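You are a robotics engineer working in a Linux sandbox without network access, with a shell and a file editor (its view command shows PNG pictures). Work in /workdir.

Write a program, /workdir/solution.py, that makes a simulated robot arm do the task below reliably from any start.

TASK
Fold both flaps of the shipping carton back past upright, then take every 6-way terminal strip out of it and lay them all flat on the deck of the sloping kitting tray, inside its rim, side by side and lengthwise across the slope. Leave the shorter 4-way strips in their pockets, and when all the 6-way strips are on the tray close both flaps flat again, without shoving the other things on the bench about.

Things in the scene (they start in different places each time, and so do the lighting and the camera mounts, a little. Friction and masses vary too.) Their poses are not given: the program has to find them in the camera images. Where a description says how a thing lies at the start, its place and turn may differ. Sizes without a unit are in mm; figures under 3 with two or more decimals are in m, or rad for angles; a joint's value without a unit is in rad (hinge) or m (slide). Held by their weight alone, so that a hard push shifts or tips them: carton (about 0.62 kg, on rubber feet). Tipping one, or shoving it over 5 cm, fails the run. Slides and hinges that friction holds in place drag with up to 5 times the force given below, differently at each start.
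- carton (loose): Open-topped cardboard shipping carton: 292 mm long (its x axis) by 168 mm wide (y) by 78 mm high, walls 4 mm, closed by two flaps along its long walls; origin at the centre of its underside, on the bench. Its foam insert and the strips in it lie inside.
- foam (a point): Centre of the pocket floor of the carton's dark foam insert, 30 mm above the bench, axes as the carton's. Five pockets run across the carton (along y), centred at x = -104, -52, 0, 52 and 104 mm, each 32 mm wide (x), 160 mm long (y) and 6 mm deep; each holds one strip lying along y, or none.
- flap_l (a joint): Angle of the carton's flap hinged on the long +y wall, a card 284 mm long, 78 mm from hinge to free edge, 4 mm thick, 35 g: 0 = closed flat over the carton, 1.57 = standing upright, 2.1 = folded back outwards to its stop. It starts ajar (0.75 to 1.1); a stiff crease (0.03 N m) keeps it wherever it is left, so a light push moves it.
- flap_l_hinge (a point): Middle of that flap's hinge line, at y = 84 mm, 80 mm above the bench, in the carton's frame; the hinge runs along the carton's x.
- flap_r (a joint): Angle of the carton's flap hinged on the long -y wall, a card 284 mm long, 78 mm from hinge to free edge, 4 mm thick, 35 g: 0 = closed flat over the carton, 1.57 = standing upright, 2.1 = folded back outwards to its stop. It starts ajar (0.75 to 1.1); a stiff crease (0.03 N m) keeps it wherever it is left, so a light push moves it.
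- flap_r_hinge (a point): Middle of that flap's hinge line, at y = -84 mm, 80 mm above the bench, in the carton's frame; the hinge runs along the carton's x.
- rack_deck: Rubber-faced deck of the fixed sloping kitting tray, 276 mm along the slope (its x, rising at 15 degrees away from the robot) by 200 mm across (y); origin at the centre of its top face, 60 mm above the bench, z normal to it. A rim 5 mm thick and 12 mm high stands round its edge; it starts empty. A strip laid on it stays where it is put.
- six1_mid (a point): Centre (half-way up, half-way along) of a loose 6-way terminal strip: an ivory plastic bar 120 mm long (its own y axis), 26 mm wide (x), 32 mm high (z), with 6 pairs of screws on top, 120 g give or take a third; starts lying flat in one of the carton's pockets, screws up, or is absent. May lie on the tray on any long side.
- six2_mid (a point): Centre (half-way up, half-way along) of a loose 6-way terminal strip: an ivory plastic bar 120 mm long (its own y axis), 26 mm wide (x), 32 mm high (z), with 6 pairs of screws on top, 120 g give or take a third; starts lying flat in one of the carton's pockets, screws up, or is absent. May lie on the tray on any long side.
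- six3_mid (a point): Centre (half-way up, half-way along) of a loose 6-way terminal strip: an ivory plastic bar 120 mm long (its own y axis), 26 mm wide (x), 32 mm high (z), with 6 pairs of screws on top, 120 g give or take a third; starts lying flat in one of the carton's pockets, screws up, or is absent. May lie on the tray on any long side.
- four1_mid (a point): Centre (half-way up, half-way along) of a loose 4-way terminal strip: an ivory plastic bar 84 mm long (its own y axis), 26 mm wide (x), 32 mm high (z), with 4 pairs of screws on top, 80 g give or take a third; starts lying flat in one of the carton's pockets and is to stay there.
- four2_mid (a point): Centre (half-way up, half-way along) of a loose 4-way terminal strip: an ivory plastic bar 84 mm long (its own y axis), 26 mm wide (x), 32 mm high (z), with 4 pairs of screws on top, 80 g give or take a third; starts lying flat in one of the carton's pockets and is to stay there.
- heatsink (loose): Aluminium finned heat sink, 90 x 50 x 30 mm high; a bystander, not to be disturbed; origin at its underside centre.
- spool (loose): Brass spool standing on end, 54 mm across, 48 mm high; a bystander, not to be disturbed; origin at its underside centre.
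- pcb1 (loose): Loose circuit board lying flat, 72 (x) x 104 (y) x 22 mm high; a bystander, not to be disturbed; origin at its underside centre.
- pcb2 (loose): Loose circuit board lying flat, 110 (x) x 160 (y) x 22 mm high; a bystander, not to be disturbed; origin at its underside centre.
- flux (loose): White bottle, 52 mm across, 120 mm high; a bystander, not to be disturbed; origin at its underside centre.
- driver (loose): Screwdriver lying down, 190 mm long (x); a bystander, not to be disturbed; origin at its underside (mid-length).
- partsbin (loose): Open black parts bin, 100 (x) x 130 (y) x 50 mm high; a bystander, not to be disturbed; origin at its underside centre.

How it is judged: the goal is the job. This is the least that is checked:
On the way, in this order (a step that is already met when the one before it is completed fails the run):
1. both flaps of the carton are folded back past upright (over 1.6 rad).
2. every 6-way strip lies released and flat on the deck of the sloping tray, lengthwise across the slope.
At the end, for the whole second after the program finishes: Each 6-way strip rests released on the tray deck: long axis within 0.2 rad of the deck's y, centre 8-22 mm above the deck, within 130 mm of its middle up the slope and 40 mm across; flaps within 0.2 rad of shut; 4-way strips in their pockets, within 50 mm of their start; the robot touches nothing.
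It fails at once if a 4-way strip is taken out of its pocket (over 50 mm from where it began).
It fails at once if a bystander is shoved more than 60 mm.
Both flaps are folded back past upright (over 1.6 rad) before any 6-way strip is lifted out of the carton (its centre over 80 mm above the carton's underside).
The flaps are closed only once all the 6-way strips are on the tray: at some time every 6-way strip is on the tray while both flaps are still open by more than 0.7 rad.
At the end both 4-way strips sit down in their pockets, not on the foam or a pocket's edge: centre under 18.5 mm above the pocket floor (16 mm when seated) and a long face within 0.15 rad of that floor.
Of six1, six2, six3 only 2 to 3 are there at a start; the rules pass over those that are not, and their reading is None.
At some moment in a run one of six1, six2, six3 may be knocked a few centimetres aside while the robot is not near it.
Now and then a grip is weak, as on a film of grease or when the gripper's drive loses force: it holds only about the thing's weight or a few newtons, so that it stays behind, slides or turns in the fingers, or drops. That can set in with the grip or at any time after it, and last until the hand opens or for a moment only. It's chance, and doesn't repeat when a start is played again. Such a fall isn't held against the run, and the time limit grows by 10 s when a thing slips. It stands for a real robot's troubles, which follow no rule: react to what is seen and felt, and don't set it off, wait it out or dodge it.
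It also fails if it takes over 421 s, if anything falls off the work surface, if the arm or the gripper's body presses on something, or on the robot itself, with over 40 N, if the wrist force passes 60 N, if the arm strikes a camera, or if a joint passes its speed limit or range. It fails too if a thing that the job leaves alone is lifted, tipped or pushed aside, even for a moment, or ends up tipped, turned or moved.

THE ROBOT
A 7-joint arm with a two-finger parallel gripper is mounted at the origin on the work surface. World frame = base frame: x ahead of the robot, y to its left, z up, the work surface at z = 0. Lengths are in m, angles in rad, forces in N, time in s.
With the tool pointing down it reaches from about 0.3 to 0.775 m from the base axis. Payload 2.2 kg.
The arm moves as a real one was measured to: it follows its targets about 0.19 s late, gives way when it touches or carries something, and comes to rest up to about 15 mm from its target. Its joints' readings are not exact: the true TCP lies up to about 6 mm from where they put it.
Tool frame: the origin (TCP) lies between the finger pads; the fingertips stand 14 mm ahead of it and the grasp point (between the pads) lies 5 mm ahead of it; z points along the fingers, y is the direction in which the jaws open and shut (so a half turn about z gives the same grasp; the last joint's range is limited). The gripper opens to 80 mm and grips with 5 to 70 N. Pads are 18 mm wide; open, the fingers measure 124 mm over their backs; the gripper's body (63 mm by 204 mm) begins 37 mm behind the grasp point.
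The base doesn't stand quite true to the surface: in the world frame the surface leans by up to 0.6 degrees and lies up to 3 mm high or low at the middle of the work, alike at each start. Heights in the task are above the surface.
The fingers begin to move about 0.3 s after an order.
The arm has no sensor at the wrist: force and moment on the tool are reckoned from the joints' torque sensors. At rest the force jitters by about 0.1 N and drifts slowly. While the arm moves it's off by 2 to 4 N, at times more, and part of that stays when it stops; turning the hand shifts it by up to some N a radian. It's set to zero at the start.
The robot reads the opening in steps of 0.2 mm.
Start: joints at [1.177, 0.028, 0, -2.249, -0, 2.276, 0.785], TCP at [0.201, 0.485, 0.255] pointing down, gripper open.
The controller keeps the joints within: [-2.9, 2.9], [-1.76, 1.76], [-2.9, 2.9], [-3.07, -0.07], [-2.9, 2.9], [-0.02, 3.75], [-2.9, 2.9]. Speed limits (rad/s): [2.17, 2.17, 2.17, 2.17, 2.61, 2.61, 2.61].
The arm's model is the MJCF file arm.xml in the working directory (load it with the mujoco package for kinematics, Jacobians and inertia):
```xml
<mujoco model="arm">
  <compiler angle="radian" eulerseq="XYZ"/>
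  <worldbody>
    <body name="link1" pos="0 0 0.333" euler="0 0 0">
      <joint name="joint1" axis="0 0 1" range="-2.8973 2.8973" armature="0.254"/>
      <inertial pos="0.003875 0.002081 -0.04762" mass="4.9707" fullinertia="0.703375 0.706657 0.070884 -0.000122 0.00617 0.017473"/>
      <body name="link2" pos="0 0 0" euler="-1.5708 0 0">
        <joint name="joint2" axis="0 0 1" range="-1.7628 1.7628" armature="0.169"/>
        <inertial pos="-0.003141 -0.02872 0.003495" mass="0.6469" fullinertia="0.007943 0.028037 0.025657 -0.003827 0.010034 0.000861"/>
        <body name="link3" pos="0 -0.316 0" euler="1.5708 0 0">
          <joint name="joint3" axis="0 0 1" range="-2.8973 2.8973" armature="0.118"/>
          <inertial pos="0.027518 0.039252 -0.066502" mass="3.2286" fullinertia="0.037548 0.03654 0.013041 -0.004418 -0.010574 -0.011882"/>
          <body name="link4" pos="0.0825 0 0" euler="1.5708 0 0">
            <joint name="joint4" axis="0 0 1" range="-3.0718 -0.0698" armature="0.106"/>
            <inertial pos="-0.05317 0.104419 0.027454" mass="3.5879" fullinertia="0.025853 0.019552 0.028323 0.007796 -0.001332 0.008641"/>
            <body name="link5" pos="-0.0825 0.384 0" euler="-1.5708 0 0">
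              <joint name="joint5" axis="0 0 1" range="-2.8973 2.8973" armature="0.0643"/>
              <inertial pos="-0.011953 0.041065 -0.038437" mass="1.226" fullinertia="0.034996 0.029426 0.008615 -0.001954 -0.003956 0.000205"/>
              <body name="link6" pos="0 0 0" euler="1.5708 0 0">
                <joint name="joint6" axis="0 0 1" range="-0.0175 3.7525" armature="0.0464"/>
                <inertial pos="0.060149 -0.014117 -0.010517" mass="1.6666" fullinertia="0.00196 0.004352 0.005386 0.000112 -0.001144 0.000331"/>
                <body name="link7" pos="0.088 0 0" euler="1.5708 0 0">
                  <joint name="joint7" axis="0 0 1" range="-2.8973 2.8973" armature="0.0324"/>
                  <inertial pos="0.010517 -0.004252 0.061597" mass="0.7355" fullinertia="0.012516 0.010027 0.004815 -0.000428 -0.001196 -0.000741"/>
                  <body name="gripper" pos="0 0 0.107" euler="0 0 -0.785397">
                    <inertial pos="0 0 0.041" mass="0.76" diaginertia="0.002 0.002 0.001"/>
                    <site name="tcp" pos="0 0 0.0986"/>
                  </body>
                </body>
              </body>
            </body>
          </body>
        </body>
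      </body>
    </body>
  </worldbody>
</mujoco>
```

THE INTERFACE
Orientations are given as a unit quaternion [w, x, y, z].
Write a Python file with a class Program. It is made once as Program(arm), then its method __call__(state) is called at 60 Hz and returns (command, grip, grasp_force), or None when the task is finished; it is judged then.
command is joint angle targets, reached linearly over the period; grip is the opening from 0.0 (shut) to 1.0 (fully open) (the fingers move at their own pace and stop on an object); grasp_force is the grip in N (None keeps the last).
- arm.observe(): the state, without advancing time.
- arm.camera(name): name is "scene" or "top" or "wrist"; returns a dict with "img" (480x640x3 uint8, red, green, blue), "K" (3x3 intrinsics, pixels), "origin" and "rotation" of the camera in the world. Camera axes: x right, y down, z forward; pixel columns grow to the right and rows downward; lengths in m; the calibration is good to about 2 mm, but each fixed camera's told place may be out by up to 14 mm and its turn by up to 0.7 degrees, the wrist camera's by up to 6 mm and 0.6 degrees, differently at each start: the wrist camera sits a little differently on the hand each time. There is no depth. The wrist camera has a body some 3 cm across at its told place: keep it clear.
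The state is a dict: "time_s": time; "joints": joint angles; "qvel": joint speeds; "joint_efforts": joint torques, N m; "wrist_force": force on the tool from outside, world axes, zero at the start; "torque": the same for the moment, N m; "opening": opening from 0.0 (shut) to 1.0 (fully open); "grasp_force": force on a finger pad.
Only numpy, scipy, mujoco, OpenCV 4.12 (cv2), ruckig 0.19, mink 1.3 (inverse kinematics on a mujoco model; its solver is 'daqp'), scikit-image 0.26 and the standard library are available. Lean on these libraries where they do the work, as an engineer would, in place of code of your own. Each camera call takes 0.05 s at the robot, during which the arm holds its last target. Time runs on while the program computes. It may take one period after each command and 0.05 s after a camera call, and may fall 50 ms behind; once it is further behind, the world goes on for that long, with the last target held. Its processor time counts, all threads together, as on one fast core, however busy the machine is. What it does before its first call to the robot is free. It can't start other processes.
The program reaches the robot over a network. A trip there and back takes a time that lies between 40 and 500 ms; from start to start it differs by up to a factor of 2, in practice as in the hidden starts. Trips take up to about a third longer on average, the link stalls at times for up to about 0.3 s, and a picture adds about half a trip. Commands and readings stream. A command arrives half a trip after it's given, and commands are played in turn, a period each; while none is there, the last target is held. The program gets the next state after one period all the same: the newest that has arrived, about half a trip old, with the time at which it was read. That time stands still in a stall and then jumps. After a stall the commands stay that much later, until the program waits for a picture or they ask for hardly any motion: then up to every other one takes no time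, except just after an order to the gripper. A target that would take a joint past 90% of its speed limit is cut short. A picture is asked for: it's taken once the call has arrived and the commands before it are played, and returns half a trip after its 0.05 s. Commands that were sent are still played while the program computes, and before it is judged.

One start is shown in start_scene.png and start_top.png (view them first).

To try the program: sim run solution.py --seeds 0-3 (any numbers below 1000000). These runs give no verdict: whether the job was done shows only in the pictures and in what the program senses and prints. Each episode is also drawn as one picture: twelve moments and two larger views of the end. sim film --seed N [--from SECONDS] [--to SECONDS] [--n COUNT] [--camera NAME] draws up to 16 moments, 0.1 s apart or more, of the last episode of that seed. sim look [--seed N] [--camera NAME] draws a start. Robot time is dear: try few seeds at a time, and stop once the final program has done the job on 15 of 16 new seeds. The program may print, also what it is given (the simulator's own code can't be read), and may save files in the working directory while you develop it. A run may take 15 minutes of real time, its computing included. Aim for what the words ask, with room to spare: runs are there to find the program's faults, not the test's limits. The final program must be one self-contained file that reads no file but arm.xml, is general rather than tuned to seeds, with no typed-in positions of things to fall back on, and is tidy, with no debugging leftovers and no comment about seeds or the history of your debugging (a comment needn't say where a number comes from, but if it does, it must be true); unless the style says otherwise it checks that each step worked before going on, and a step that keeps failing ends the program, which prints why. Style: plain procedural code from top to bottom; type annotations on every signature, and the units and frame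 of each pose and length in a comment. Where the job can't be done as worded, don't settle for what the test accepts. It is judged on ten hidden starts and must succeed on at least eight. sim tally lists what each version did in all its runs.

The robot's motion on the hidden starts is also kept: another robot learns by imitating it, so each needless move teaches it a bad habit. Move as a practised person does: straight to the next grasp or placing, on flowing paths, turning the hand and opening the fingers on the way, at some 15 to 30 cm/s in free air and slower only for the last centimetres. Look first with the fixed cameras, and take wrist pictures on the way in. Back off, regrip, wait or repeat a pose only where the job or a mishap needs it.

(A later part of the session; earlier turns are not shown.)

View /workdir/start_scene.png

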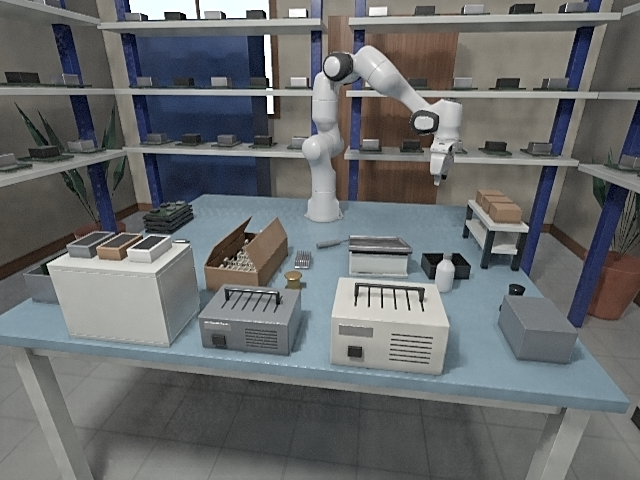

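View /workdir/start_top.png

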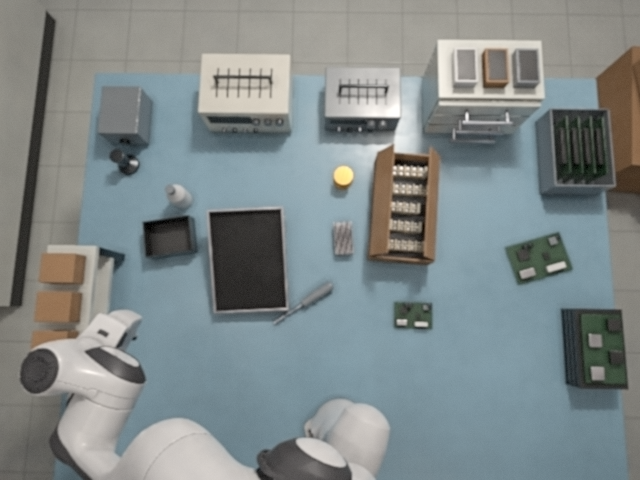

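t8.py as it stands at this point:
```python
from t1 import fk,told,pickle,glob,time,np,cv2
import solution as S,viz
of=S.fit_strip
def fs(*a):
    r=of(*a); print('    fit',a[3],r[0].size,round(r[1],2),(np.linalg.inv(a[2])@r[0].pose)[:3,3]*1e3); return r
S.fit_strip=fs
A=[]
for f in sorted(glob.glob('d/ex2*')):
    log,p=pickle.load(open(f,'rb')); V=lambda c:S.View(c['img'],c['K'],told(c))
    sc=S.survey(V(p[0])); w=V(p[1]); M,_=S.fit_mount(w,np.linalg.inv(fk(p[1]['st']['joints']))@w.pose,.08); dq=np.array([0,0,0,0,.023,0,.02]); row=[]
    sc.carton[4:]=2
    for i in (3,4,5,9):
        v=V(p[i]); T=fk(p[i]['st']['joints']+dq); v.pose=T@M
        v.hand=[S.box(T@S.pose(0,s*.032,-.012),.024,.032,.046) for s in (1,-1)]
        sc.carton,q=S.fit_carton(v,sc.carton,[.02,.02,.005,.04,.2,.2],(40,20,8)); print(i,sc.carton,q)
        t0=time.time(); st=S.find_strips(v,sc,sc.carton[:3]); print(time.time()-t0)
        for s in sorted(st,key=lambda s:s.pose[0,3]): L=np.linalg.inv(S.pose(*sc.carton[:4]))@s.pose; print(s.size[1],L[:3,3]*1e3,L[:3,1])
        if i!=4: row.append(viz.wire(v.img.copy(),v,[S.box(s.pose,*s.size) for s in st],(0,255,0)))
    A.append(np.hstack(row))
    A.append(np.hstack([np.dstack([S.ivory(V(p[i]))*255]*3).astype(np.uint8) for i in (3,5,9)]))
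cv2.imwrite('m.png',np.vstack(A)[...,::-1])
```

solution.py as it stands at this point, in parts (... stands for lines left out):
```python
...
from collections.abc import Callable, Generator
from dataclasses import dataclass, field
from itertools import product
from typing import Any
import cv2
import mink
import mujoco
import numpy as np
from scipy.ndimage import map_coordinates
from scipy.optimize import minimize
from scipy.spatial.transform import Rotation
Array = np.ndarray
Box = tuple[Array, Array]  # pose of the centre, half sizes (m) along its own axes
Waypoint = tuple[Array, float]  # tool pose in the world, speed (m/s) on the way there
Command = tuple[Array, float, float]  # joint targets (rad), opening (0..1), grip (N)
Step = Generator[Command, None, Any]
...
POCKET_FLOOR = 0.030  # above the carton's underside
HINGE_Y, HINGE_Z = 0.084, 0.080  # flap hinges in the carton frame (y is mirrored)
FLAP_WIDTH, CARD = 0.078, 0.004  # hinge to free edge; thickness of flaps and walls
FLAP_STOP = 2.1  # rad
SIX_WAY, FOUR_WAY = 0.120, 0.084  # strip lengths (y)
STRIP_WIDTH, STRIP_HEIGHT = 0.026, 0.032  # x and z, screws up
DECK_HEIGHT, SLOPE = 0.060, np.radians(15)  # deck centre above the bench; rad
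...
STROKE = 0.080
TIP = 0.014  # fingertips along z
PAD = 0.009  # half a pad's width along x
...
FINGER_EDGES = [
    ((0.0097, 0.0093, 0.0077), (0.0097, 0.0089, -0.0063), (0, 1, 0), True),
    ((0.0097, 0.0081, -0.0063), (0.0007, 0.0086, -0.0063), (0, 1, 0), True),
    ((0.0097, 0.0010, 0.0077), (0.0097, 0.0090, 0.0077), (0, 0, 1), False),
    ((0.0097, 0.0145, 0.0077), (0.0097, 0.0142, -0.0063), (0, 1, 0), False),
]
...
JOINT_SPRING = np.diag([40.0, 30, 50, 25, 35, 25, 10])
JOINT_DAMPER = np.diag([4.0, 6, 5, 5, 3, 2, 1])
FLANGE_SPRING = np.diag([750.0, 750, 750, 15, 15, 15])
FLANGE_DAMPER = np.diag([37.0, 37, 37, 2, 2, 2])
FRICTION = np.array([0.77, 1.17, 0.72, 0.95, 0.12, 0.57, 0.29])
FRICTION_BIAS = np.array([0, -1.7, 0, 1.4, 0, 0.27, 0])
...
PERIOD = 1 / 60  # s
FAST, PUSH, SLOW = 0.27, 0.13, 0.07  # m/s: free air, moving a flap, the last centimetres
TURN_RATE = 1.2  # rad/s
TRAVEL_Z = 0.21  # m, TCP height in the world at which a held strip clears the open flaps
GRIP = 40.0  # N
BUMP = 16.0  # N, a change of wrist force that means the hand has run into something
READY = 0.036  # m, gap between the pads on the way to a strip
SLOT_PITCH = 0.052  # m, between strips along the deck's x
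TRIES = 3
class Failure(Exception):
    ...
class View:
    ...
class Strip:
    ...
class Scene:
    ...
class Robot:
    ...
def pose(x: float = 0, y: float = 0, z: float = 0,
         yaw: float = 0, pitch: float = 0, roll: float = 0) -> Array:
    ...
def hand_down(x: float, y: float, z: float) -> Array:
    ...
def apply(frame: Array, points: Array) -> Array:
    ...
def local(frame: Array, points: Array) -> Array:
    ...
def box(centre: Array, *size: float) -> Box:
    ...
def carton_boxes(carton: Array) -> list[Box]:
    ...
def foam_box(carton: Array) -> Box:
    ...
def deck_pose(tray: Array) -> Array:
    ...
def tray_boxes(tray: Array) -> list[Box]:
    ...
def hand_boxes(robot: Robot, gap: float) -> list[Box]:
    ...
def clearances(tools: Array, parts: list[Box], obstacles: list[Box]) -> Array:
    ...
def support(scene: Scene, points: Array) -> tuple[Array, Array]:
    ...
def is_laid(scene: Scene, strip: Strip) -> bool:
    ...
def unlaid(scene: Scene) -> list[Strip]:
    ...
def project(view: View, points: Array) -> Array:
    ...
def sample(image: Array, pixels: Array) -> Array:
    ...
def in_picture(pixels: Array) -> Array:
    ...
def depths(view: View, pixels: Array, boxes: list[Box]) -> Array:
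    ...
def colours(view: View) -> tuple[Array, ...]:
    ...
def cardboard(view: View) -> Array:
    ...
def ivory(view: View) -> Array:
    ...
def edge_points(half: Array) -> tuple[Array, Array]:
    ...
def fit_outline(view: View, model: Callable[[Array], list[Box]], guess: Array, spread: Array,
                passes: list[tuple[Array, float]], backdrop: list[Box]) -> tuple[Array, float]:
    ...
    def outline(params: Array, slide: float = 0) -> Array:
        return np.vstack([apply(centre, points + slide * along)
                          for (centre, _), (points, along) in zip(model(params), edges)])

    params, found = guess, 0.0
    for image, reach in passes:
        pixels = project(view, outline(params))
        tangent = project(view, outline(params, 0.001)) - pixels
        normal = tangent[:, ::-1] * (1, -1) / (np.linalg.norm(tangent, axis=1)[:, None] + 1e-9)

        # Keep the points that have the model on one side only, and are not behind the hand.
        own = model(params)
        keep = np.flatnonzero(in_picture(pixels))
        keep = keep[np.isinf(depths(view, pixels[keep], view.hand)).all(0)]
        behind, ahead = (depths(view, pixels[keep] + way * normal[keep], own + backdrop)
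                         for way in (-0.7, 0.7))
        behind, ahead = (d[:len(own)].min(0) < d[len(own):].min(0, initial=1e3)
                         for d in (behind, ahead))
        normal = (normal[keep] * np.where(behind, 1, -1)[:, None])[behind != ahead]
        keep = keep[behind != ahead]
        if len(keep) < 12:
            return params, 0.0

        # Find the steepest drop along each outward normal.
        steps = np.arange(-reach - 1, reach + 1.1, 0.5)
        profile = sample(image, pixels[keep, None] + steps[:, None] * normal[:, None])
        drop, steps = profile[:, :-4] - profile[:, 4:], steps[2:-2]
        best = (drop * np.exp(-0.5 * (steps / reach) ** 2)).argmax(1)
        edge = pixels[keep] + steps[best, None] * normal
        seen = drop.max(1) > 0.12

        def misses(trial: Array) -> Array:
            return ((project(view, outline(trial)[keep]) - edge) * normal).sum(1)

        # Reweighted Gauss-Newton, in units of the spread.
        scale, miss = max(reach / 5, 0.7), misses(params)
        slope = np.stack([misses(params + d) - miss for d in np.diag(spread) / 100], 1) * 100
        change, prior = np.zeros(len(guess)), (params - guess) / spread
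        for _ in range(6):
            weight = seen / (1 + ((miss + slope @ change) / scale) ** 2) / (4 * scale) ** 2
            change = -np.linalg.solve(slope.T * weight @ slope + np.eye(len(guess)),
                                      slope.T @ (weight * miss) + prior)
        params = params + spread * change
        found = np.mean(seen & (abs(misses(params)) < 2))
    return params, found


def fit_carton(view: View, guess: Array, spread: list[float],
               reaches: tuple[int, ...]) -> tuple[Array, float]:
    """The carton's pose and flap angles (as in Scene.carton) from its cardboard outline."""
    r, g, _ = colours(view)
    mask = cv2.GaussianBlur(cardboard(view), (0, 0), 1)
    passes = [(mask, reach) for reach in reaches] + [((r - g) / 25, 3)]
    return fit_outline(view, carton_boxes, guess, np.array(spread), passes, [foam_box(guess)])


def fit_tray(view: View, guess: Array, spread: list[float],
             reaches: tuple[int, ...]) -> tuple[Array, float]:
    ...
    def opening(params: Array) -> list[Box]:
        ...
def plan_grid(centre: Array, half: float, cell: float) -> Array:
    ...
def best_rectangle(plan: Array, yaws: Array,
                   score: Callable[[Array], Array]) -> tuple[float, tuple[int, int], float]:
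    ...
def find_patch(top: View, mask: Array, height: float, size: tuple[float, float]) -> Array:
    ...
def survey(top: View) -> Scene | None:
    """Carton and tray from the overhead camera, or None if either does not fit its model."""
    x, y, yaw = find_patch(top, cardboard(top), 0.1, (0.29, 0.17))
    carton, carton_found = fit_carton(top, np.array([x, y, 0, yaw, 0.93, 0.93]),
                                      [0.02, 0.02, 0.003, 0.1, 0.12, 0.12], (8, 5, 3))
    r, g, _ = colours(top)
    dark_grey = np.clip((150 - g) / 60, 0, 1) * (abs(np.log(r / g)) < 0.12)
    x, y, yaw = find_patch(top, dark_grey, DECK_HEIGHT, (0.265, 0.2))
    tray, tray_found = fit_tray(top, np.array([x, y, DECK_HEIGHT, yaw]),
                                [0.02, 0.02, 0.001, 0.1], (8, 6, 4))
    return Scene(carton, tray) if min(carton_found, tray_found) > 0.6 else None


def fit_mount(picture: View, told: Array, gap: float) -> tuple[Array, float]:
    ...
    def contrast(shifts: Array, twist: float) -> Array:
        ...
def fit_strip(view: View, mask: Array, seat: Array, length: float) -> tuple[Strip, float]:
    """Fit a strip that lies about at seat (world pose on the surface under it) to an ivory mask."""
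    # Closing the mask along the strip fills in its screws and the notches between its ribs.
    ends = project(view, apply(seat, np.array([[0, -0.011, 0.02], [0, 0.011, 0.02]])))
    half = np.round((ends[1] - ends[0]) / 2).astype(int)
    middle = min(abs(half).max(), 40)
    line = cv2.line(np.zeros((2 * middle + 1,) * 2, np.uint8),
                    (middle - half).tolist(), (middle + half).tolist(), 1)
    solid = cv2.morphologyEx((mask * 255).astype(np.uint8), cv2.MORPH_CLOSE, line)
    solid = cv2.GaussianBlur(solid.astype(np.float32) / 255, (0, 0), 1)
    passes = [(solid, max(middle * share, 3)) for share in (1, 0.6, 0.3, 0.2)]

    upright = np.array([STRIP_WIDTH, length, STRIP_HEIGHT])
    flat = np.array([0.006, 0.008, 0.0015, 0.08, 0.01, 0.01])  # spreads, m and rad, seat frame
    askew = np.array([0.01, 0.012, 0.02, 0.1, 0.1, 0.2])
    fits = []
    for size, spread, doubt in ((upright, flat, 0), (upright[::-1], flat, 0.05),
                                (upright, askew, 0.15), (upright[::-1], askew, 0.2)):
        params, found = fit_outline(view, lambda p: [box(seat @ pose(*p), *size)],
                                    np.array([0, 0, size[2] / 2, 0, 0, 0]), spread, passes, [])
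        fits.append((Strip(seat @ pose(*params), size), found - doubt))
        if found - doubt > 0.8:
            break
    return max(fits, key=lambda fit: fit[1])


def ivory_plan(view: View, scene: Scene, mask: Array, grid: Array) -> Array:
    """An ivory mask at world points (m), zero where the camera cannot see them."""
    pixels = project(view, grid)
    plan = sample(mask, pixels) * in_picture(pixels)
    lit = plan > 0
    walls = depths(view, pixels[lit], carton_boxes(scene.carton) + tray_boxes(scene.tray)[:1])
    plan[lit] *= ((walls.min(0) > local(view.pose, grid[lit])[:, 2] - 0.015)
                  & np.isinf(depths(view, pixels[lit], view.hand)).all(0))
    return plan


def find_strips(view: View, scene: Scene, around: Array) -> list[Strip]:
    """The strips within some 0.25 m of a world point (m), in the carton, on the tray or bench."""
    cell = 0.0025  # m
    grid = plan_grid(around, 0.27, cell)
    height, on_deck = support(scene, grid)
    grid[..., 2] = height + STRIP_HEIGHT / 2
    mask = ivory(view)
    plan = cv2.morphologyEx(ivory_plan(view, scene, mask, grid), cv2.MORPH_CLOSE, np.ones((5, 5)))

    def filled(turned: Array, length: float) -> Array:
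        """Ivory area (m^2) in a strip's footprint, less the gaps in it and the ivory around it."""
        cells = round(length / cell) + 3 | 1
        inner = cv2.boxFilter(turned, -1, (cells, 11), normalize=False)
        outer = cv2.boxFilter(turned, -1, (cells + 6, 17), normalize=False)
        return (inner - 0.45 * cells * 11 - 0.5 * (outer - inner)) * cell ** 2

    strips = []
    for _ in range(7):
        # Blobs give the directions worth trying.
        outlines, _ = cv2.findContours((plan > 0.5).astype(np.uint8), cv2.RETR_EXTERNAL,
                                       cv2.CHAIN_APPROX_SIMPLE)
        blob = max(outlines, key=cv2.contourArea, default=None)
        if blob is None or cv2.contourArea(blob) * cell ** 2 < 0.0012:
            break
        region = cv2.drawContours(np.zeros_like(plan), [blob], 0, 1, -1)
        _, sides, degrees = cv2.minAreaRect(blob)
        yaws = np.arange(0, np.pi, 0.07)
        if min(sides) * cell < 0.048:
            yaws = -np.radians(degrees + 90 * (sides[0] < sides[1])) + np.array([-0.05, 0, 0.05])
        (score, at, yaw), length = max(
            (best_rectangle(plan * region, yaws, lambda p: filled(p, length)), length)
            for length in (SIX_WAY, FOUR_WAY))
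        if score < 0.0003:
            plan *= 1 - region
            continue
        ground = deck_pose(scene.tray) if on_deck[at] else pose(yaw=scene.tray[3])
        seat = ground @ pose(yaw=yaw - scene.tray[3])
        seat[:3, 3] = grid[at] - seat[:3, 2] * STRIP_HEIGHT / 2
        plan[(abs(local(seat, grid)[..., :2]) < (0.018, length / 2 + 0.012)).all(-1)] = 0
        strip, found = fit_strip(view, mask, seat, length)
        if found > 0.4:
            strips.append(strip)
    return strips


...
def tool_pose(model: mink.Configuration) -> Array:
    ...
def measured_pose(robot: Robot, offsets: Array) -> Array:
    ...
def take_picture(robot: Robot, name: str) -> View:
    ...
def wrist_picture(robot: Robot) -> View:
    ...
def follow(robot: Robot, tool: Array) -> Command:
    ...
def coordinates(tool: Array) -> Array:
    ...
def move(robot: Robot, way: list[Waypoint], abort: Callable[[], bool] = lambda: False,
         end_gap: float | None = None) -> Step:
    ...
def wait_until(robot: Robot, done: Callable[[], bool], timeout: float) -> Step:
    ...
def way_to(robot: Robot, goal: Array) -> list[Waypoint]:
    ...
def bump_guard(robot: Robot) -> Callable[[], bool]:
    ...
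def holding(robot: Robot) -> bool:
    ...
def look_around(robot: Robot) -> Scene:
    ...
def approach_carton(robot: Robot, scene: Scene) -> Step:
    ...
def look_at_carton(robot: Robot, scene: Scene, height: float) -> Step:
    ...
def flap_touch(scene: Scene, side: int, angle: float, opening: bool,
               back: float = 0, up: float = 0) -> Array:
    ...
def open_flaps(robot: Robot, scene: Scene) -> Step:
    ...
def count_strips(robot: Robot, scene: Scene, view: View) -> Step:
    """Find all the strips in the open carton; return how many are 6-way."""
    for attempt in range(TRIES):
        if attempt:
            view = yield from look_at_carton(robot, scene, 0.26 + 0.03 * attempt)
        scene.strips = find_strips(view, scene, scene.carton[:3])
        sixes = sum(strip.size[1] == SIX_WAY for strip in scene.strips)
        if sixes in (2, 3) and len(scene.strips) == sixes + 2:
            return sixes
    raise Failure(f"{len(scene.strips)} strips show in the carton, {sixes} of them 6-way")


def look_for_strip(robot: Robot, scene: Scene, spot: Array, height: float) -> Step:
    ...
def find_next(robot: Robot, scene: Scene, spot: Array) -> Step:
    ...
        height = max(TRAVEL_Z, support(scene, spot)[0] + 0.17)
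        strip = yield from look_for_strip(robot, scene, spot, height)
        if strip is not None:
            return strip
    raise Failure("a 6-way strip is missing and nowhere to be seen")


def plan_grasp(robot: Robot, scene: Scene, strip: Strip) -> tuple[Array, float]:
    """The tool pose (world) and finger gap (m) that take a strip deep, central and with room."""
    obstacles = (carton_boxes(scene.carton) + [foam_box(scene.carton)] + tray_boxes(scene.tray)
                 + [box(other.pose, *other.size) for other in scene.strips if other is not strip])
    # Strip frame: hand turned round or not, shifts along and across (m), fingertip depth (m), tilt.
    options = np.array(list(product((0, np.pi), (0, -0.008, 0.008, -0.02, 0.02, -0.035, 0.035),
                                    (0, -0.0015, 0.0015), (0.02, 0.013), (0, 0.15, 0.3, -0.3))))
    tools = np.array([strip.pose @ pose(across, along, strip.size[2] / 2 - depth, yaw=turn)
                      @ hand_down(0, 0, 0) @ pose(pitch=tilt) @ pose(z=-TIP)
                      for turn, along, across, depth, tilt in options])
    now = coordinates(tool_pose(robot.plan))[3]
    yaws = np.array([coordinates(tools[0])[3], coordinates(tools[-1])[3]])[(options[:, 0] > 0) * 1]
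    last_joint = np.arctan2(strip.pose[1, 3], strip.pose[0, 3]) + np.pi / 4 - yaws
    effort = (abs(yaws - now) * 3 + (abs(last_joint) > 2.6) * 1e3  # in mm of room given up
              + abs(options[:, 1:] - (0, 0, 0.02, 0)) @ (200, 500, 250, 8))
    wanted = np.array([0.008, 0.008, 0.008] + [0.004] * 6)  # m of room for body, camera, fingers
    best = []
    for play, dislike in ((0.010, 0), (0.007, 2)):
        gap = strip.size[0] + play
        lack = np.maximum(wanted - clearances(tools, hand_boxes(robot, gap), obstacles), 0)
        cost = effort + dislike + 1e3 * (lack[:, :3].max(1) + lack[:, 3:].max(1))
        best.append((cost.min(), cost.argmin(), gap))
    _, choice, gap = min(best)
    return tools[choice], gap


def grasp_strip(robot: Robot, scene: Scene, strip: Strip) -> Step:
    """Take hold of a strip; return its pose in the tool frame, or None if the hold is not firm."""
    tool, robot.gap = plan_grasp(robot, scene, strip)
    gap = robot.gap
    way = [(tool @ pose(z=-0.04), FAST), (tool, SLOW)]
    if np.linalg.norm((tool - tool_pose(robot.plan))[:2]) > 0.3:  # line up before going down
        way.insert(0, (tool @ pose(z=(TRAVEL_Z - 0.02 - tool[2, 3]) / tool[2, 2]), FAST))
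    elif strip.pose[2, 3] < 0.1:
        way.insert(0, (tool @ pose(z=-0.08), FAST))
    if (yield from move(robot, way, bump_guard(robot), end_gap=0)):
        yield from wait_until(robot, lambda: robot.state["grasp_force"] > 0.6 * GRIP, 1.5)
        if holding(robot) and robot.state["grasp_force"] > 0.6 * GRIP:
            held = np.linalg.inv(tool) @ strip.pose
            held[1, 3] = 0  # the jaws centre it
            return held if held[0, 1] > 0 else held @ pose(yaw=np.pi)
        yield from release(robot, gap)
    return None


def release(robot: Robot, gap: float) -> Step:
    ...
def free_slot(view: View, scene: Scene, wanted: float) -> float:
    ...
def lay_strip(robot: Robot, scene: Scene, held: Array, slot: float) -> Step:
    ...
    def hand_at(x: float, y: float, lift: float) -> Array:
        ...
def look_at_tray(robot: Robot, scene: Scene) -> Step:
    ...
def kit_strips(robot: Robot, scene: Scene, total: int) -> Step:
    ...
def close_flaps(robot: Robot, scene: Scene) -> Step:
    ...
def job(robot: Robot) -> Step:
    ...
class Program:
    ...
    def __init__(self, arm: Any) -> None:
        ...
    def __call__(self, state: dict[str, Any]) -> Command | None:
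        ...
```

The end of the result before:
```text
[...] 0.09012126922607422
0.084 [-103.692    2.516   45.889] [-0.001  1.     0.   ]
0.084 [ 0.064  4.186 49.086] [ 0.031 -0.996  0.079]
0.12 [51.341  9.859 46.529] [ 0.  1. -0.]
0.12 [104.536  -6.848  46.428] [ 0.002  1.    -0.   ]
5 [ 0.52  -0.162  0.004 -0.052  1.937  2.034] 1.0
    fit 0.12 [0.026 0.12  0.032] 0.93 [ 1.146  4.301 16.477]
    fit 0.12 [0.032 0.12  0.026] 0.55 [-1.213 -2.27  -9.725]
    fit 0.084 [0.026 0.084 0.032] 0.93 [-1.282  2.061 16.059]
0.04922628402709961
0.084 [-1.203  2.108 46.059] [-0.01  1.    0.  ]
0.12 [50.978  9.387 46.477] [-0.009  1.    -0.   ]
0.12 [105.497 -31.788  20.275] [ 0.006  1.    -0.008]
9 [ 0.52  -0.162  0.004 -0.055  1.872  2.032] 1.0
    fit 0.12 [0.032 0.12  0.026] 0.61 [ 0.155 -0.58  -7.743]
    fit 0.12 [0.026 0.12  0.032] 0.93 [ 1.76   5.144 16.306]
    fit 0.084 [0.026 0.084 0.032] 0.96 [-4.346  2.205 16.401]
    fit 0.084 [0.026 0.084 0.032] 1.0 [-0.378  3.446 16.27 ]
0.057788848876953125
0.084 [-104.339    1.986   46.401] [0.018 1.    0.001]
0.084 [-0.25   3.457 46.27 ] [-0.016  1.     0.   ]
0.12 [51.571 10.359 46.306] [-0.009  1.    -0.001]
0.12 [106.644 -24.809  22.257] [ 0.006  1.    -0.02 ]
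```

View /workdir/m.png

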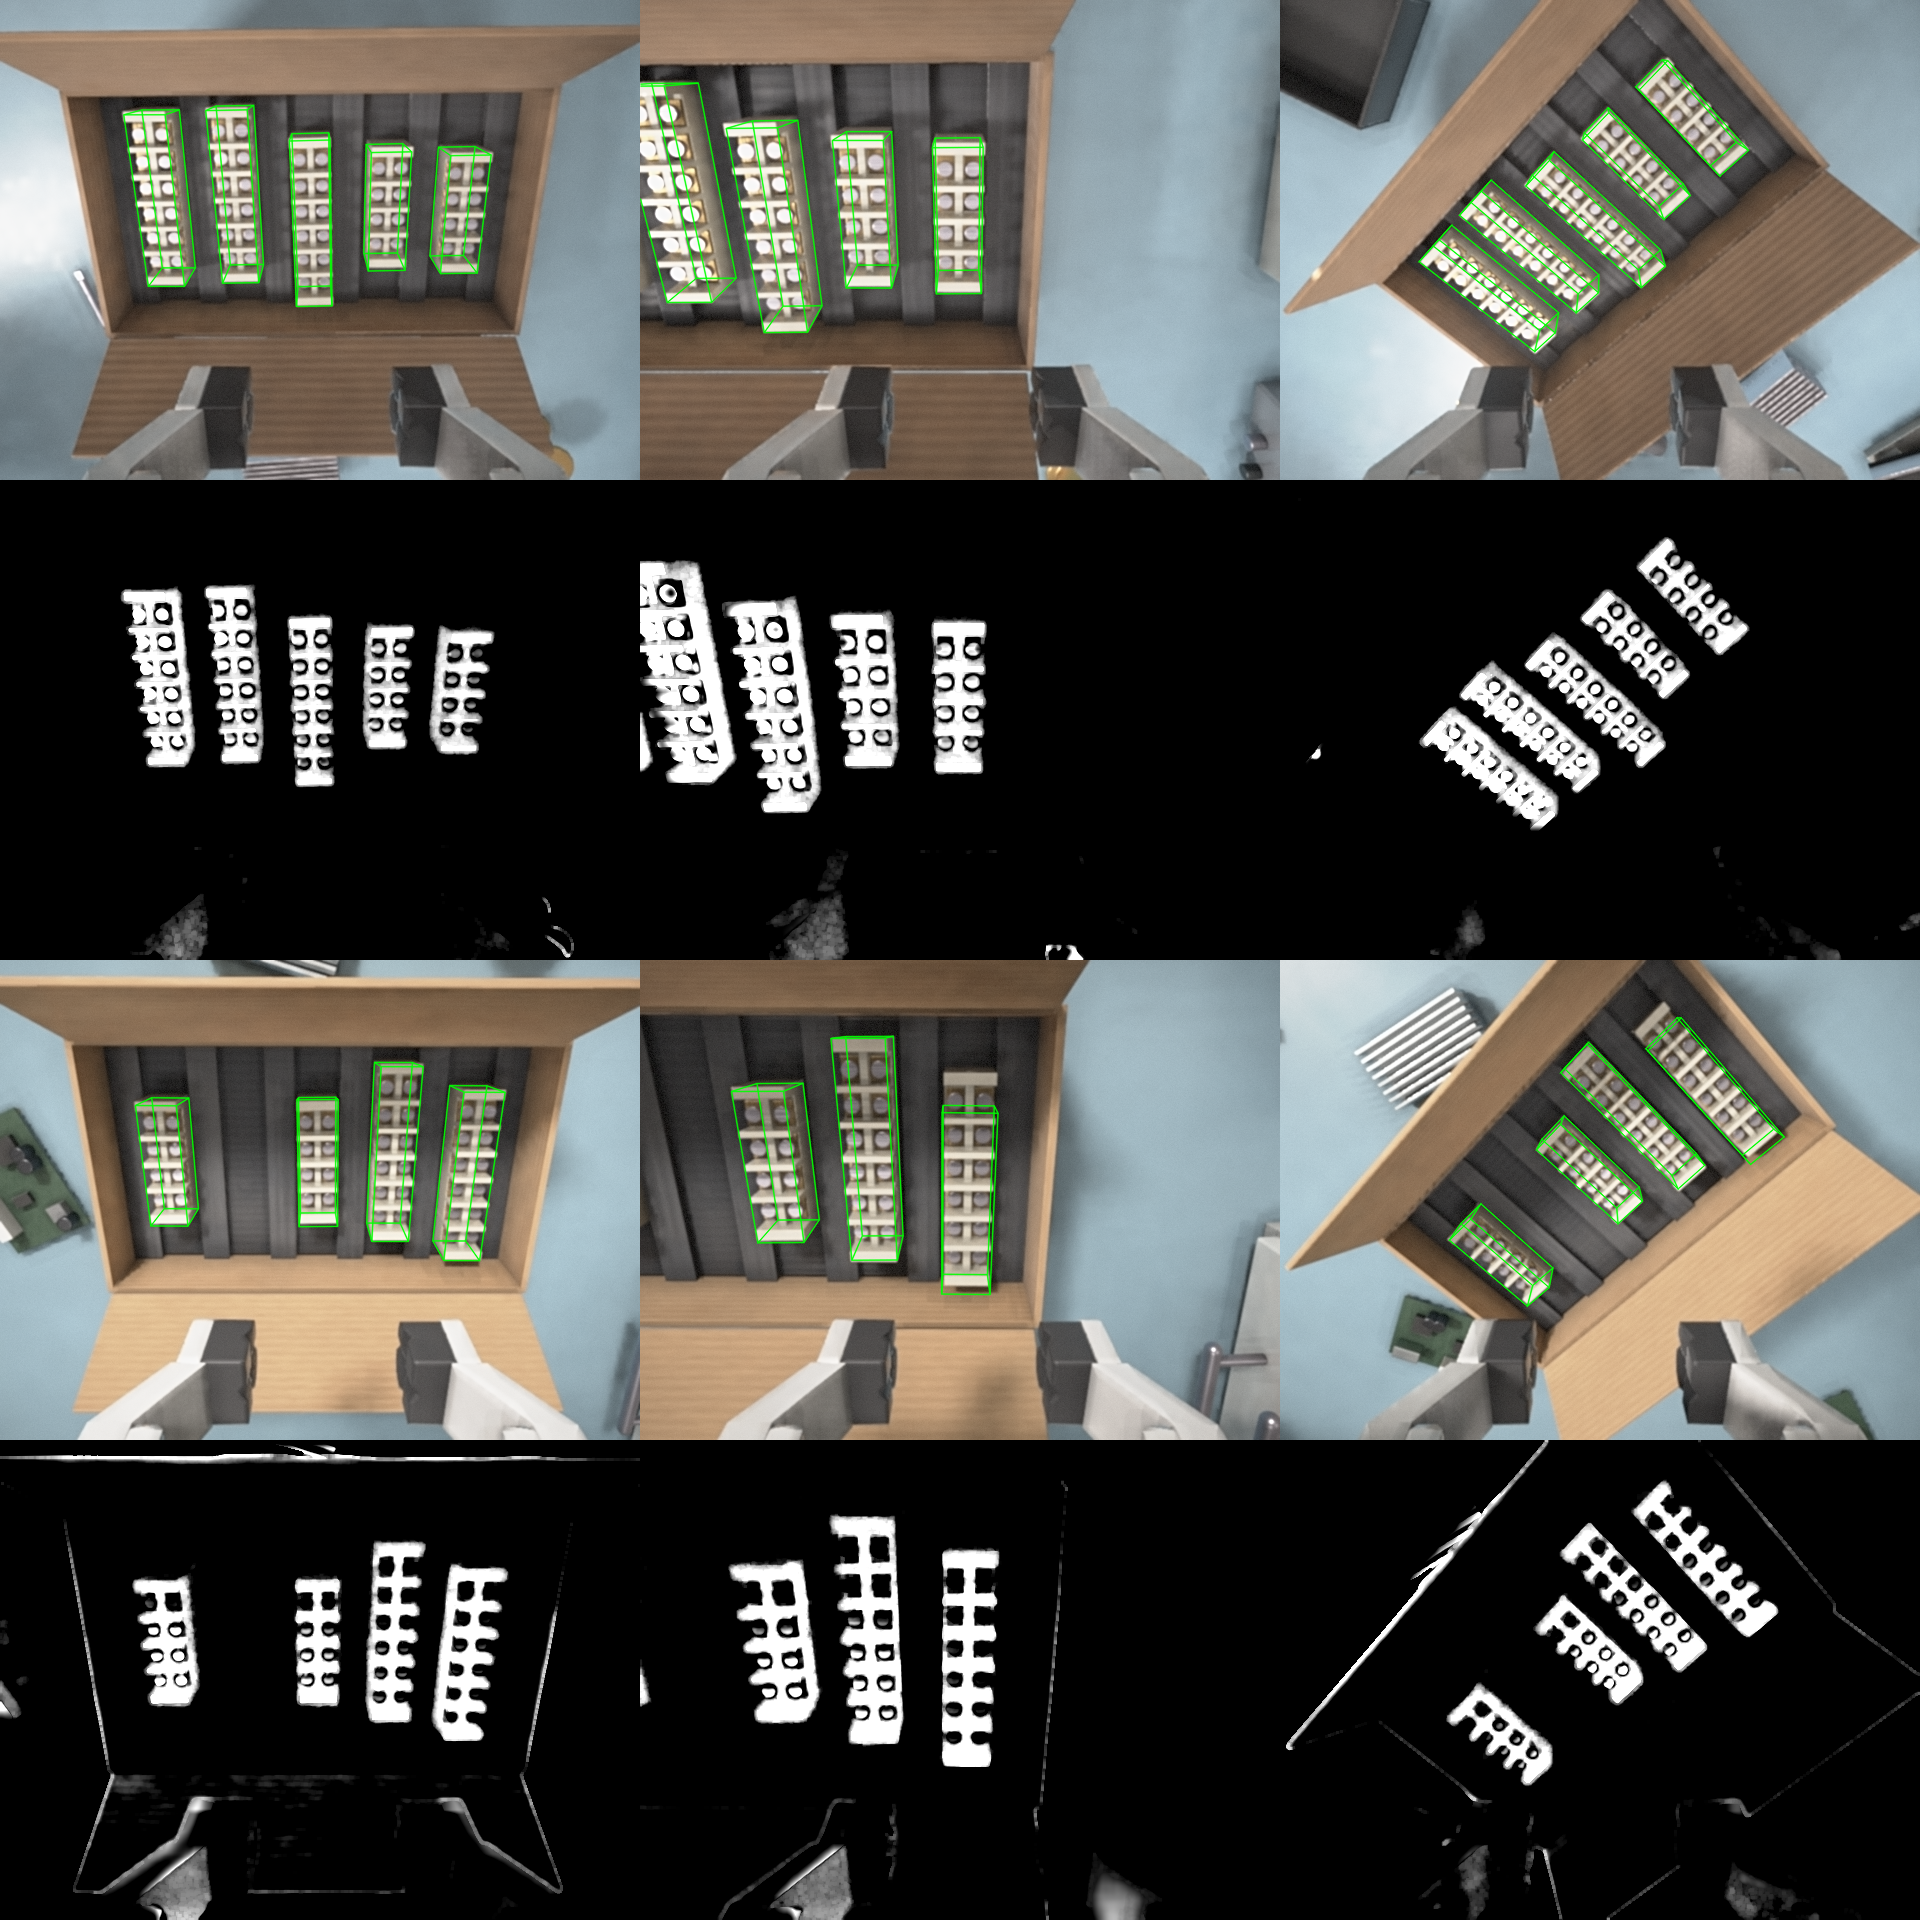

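```bash
cd /workdir; python - <<'E'
s=open('solution.py').read()
s=s.replace("local(view.pose, grid[lit])[:, 2] - 0.015)","local(view.pose, grid[lit])[:, 2])")
s=s.replace("abs(misses(params)) < 2))","abs(misses(params)) < 0.65 * reach))")
s=s.replace("for share in (1, 0.6, 0.3, 0.2)]","for share in (1, 0.6, 0.35, 0.25)]")
s=s.replace('''    flat = np.array([0.006, 0.008, 0.0015, 0.08, 0.01, 0.01])  # spreads, m and rad, seat frame
    askew = np.array([0.01, 0.012, 0.02, 0.1, 0.1, 0.2])
''','''    # Spreads of the pose in the seat's frame (m, rad) and of the mask's swelling by blur (m).
    flat = np.array([0.006, 0.008, 0.001, 0.08, 0.01, 0.01, 0.0006])
    askew = np.array([0.01, 0.012, 0.02, 0.1, 0.1, 0.2, 0.0003])
''')
s=s.replace("(upright, askew, 0.15), (upright[::-1], askew, 0.2)","(upright, askew, 0.2), (upright[::-1], askew, 0.25)")
s=s.replace('''        params, found = fit_outline(view, lambda p: [box(seat @ pose(*p), *size)],
                                    np.array([0, 0, size[2] / 2, 0, 0, 0]), spread, passes, [])
        fits.append((Strip(seat @ pose(*params), size), found - doubt))''','''        params, found = fit_outline(view, lambda p: [box(seat @ pose(*p[:6]), *size + p[6])],
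                                    np.array([0, 0, size[2] / 2, 0, 0, 0, 0.0005]), spread, passes, [])
        fits.append((Strip(seat @ pose(*params[:6]), size), found - doubt))''')
open('solution.py','w').write(s)
E
export OMP_NUM_THREADS=1; python t8.py | grep -v fit
cat > hook.py <<'E'

# ---- development recording (appended to a copy of the solution)
import pickle, time, copy
np.set_printoptions(precision=3,suppress=True,linewidth=170)
REC={'log':[],'ev':[]}; RB=[None]
def _t(): return RB[0].state['time_s']
def _wrap(name,after):
    f=globals()[name]
    def g(*a,**k):
        r=f(*a,**k); after(r,*a); return r
    globals()[name]=g
def _ev(kind,*d): REC['ev'].append((kind,_t(),copy.deepcopy(d)))
def _vd(v): return dict(img=v.img,K=v.K,pose=v.pose,hand=v.hand)
def _fs(r,view,scene,around):
    _ev('strips',_vd(view),scene.carton,scene.tray,around,[(s.pose,s.size) for s in r]); out=[]
    for s in r:
        d=support(scene,s.pose[:3,3])[1]; L=np.linalg.inv(deck_pose(scene.tray) if d else pose(*scene.carton[:4]))@s.pose
        out.append('%s%d%s(%.0f %.0f %.0f|%.2f %.2f)'%('T' if d else 'C',6 if s.size[1]>.1 else 4,'' if s.size[0]<.03 else 's',*(L[:3,3]*1e3),np.arctan(L[0,1]/L[1,1]),L[2,1]))
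    print('%.1f'%_t(),' '.join(sorted(out)))
_wrap('find_strips',_fs)
def _fc(r,view,*a): _ev('carton',_vd(view),r[0],a); print('%.1f carton'%_t(),r[0],round(r[1],2))
_wrap('fit_carton',_fc)
def _ft(r,view,*a): _ev('tray',_vd(view),r[0],a); print('%.1f tray'%_t(),r[0],round(r[1],2))
_wrap('fit_tray',_ft)
def _pg(r,robot,scene,strip):
    L=np.linalg.inv(strip.pose)@r[0]@pose(z=TIP); print('   grasp tip',L[:3,3]*1e3,'axis',L[:3,2],'gap',r[1])
_wrap('plan_grasp',_pg)
_wrap('free_slot',lambda r,v,s,w:print('   slot %.3f wanted %.3f'%(r,w)))
_mv=move
def move(robot,way,*a,**k):
    n=len(REC['log']); f0=robot.state['wrist_force']; r=yield from _mv(robot,way,*a,**k)
    F=np.array([np.linalg.norm(l[0]['wrist_force']-f0) for l in REC['log'][n:]] or [0]); _ev('move',n,len(REC['log']),r)
    if not r or F.max()>8: print('%.1f   move ok=%s dF %.1f'%(_t(),r,F.max()))
    return r
_rel=release
def release(robot,gap):
    yield from _rel(robot,gap)
_wu=wait_until
def wait_until(robot,done,timeout):
    t=_t(); r=yield from _wu(robot,done,timeout); s=robot.state
    print('%.1f   wait %.2f gap %.1f grip %.1f err'%(_t(),_t()-t,s['opening']*80,s['grasp_force']),(measured_pose(robot,robot.offsets)-tool_pose(robot.plan))[:3,3]*1e3,'F',s['wrist_force'].round(1)); return r
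_P=Program
class Program(_P):
    def __call__(self,state):
        RB[0]=self.robot
        try: c=_P.__call__(self,state)
        except Exception:
            import traceback; print(traceback.format_exc()); c=None
        if c is None:
            print('offsets',self.robot.offsets[4:]); tag=int(time.time()*1000)%10**8; print('rec',tag); pickle.dump(REC,open(f'd/run_{tag}.pkl','wb'))
        else:
            c=INJECT(self.robot,c)
            REC['log'].append((state,c,tool_pose(self.robot.plan)))
        return c
def INJECT(robot,c): return c
E
cat solution.py hook.py > dev.py; sim run dev.py --seeds 4-5
```

```text
3 [ 0.511  0.237  0.003 -0.102  1.89   2.052] 0.9343434343434344
0.0556187629699707
0.12 [-104.303    8.156   45.893] [0.01 1.   0.  ]
0.12 [-51.663  10.738  45.915] [-0.006  1.    -0.   ]
0.12 [ 0.593 -8.742 46.007] [-0.013  1.     0.   ]
0.084 [52.582  2.091 45.921] [-0.008  1.    -0.   ]
0.084 [103.973  -1.176  45.902] [-0.012  1.     0.   ]
4 [ 0.513  0.239  0.004 -0.104  1.89   2.068] 1.0
0.055045127868652344
0.12 [-103.951    8.968   45.916] [0.016 1.    0.   ]
0.12 [-51.725  11.148  46.041] [-0.008  1.    -0.   ]
0.12 [ 0.585 -9.154 45.972] [-0.015  1.     0.   ]
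0.084 [52.29   2.678 45.916] [-0.012  1.    -0.   ]
0.084 [104.02   -1.145  45.822] [-0.008  1.     0.   ]
5 [ 0.513  0.238  0.002 -0.1    1.934  2.068] 1.0
0.10082793235778809
0.12 [-54.441  10.839  45.983] [-0.005 -1.    -0.001]
0.12 [-1.013 -9.939 45.81 ] [ 0.002 -1.    -0.   ]
0.084 [51.752  1.757 45.945] [ 0.011  1.    -0.   ]
0.084 [103.107  -4.069  46.041] [ 0.  1. -0.]
9 [ 0.513  0.238  0.003 -0.103  1.88   2.065] 1.0
0.10678768157958984
0.12 [-105.012   10.17    45.877] [ 0.019 -1.     0.   ]
0.12 [-52.584  11.38   46.004] [ 0.004 -1.    -0.   ]
0.12 [ 0.178 -8.934 45.965] [-0.015  1.    -0.   ]
0.084 [52.432  2.454 45.989] [ 0.005  1.    -0.   ]
0.084 [103.145  -1.557  46.056] [ 0.002  1.    -0.   ]
3 [ 0.52  -0.162  0.004 -0.053  1.883  2.036] 0.9132653061224489
0.04683542251586914
0.084 [-103.796    1.803   45.922] [0.007 1.    0.   ]
0.084 [ 0.212  1.545 46.044] [ 0.01 -1.    0.  ]
0.12 [51.633  7.45  46.12 ] [-0.  1. -0.]
0.12 [104.791  -7.54   46.007] [ 0.005  1.    -0.   ]
4 [ 0.52  -0.163  0.005 -0.053  1.883  2.034] 1.0
0.04578351974487305
0.084 [-103.704    2.894   45.892] [-0.002  1.     0.   ]
0.084 [ 0.047  3.033 46.048] [ 0.03 -1.    0.  ]
0.12 [51.422  9.597 46.131] [-0.  1. -0.]
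0.12 [104.703  -6.796  45.981] [0.002 1.    0.   ]
5 [ 0.52  -0.162  0.004 -0.052  1.937  2.034] 1.0
0.03752279281616211
0.084 [-1.328  2.437 45.94 ] [-0.006  1.     0.   ]
0.12 [50.887  9.131 46.122] [-0.008  1.    -0.   ]
0.12 [104.151  -8.249  46.068] [0.007 1.    0.   ]
9 [ 0.52  -0.162  0.004 -0.055  1.872  2.032] 1.0
0.046918630599975586
0.084 [-104.577    2.126   46.134] [0.009 1.    0.001]
0.084 [-0.506  3.331 46.071] [-0.016  1.     0.   ]
0.12 [51.364 10.046 46.133] [-0.005  1.    -0.001]
0.12 [104.474  -7.163  46.172] [ 0.013  1.    -0.   ]
seed 4: ran (52.98 s, 1.02 s of it while the program computed)
  peaks (forces smoothed over 0.04 s; joint_speed as a share of its limit): {'wrist_N': 14.24, 'joint_speed': 0.36}
  printed:
    0.3 carton [ 0.505  0.239 -0.001 -0.115  1.008  0.927] 0.96
    0.3 tray [ 0.577 -0.274  0.06  -0.101] 1.0
    3.4 carton [ 0.517  0.231  0.003 -0.072  1.099  0.954 -0.007 -0.013] 0.91
    8.5 carton [ 0.511  0.236  0.003 -0.113  2.047  2.024] 1.0
    8.5 C4(104 -1 46|-0.01 0.00) C4(52 2 46|0.00 -0.00) C6(-104 8 46|0.01 0.00) C6(-51 10 46|-0.01 -0.00) C6(0 -12 46|-0.02 0.00)
       grasp tip [ 0. -0.  3.] axis [ 0. -0. -1.] gap 0.036
    10.9   wait 0.59 gap 25.5 grip 40.0 err [0.022 0.698 1.542] F [0.8 0.9 0.6]
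    14.2 tray [ 0.592 -0.28   0.065 -0.106] 1.0
       slot 0.037 wanted 0.037
    16.0   wait 0.48 gap 31.0 grip 0.0 err [-1.558  0.408  1.929] F [1.6 0.6 0.9]
    19.3 carton [ 0.513  0.237  0.003 -0.114  2.047  2.024] 0.94
    19.3 C4(109 -5 41|-0.04 0.07) C4(54 2 46|-0.04 0.00) C6(-104 9 46|0.01 -0.00) C6(-51 11 46|-0.01 -0.00)
       grasp tip [ 1.5 -8.  -4. ] axis [ 0.  0. -1.] gap 0.036
    21.5   wait 0.55 gap 25.7 grip 39.7 err [ 0.536 -0.645  1.619] F [-3.6 -1.2  3.5]
    22.5   move ok=False dF 10.1
    the strip slipped out of the fingers; going back for it
    23.6 carton [ 0.513  0.239  0.003 -0.113  2.047  2.024] 0.97
    23.6 C4(108 -3 42|-0.03 0.04) C4(53 3 46|-0.03 0.00) C6(-104 9 46|0.00 -0.00) C6(-49 12 46|0.00 -0.00)
       grasp tip [-0. -8. -4.] axis [ 0.  0. -1.] gap 0.036
    25.8   wait 0.57 gap 25.5 grip 40.0 err [ 0.414 -0.903  1.572] F [ 3.  -0.5  2.2]
    29.3 tray [ 0.592 -0.28   0.065 -0.107] 1.0
       slot -0.015 wanted -0.015
    31.1   wait 0.50 gap 31.0 grip 0.0 err [-2.267  0.653  2.291] F [ 1.4  2.8 -1. ]
    34.6 carton [ 0.514  0.237  0.003 -0.113  2.047  2.024] 0.96
    34.6 C4(106 -2 46|-0.05 0.00) C4(54 2 46|-0.02 0.00) C6(-104 9 46|0.00 -0.00)
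       grasp tip [ 0. -8.  3.] axis [ 0. -0. -1.] gap 0.036
    36.9   wait 0.55 gap 25.5 grip 38.1 err [ 0.662 -0.294  1.748] F [2.7 0.4 0.8]
    40.5 tray [ 0.592 -0.281  0.065 -0.109] 1.0
       slot -0.067 wanted -0.067
    42.2   wait 0.48 gap 31.0 grip 0.0 err [-1.58   0.441  2.26 ] F [ 2.1 -0.5  1.1]
    43.9 tray [ 0.591 -0.279  0.063 -0.106] 1.0
    43.9 T6(-17 0 16|-0.00 0.00) T6(-69 0 15|0.00 -0.00) T6(35 5 16|-0.00 -0.00)
    51.5 carton [ 0.514  0.236  0.004 -0.114  0.046  0.027] 0.98
    done: 3 strips are on the tray and the carton is closed
    offsets [0.018 0.001 0.034]
    rec 23432492
seed 5: ran (40.29 s, 0.49 s of it while the program computed)
  peaks (forces smoothed over 0.04 s; joint_speed as a share of its limit): {'wrist_N': 11.56, 'joint_speed': 0.34}
  printed:
    0.4 carton [ 0.513 -0.16  -0.    -0.065  0.854  0.774] 0.88
    0.4 tray [ 0.566  0.33   0.06  -0.158] 1.0
    4.9 carton [ 0.518 -0.169  0.004 -0.02   0.917  0.818  0.002 -0.013] 0.91
    6.8   move ok=True dF 11.5
    10.1 carton [ 0.519 -0.164  0.005 -0.063  2.036  2.014] 0.98
    10.1 C4(-0 2 46|-0.00 -0.00) C4(-104 2 46|-0.00 0.00) C6(105 -8 46|0.00 0.00) C6(52 7 46|0.00 -0.00)
       grasp tip [ 0. -0.  3.] axis [ 0.  0. -1.] gap 0.036
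    12.6   wait 0.64 gap 25.5 grip 40.0 err [0.067 0.398 1.386] F [-0.8 -1.7 -0.9]
    16.1 tray [ 0.568  0.334  0.064 -0.149] 1.0
       slot 0.011 wanted 0.011
    18.0   wait 0.58 gap 31.5 grip 0.0 err [-2.323 -0.068  2.687] F [-1.2 -1.1 -2.1]
    21.4 carton [ 0.52  -0.162  0.005 -0.061  2.038  2.014] 1.0
    21.4 C4(-1 3 46|-0.01 0.00) C6(104 -8 46|0.01 -0.00)
       grasp tip [ 0. -0.  3.] axis [ 0. -0. -1.] gap 0.036
    23.6   wait 0.63 gap 25.5 grip 40.0 err [-0.103  1.005  1.089] F [-0.8 -1.5  0.8]
    27.2 tray [ 0.568  0.333  0.065 -0.149] 1.0
       slot -0.041 wanted -0.041
    29.1   wait 0.59 gap 31.7 grip 0.0 err [-1.158 -0.101  1.866] F [-1.8 -1.5  0.2]
    30.7 tray [ 0.567  0.334  0.062 -0.148] 1.0
    30.7 T6(-40 1 16|0.00 -0.00) T6(9 4 21|0.00 -0.01)
    38.7 carton [ 0.516 -0.164  0.003 -0.061  0.06   0.032] 0.99
    done: 2 strips are on the tray and the carton is closed
    offsets [ 0.016 -0.001  0.035]
    rec 23418181
seed 4 drawn, picture: /workdir/pics/film_25_4.png
seed 5 drawn, picture: /workdir/pics/film_25_5.png
2 run
```

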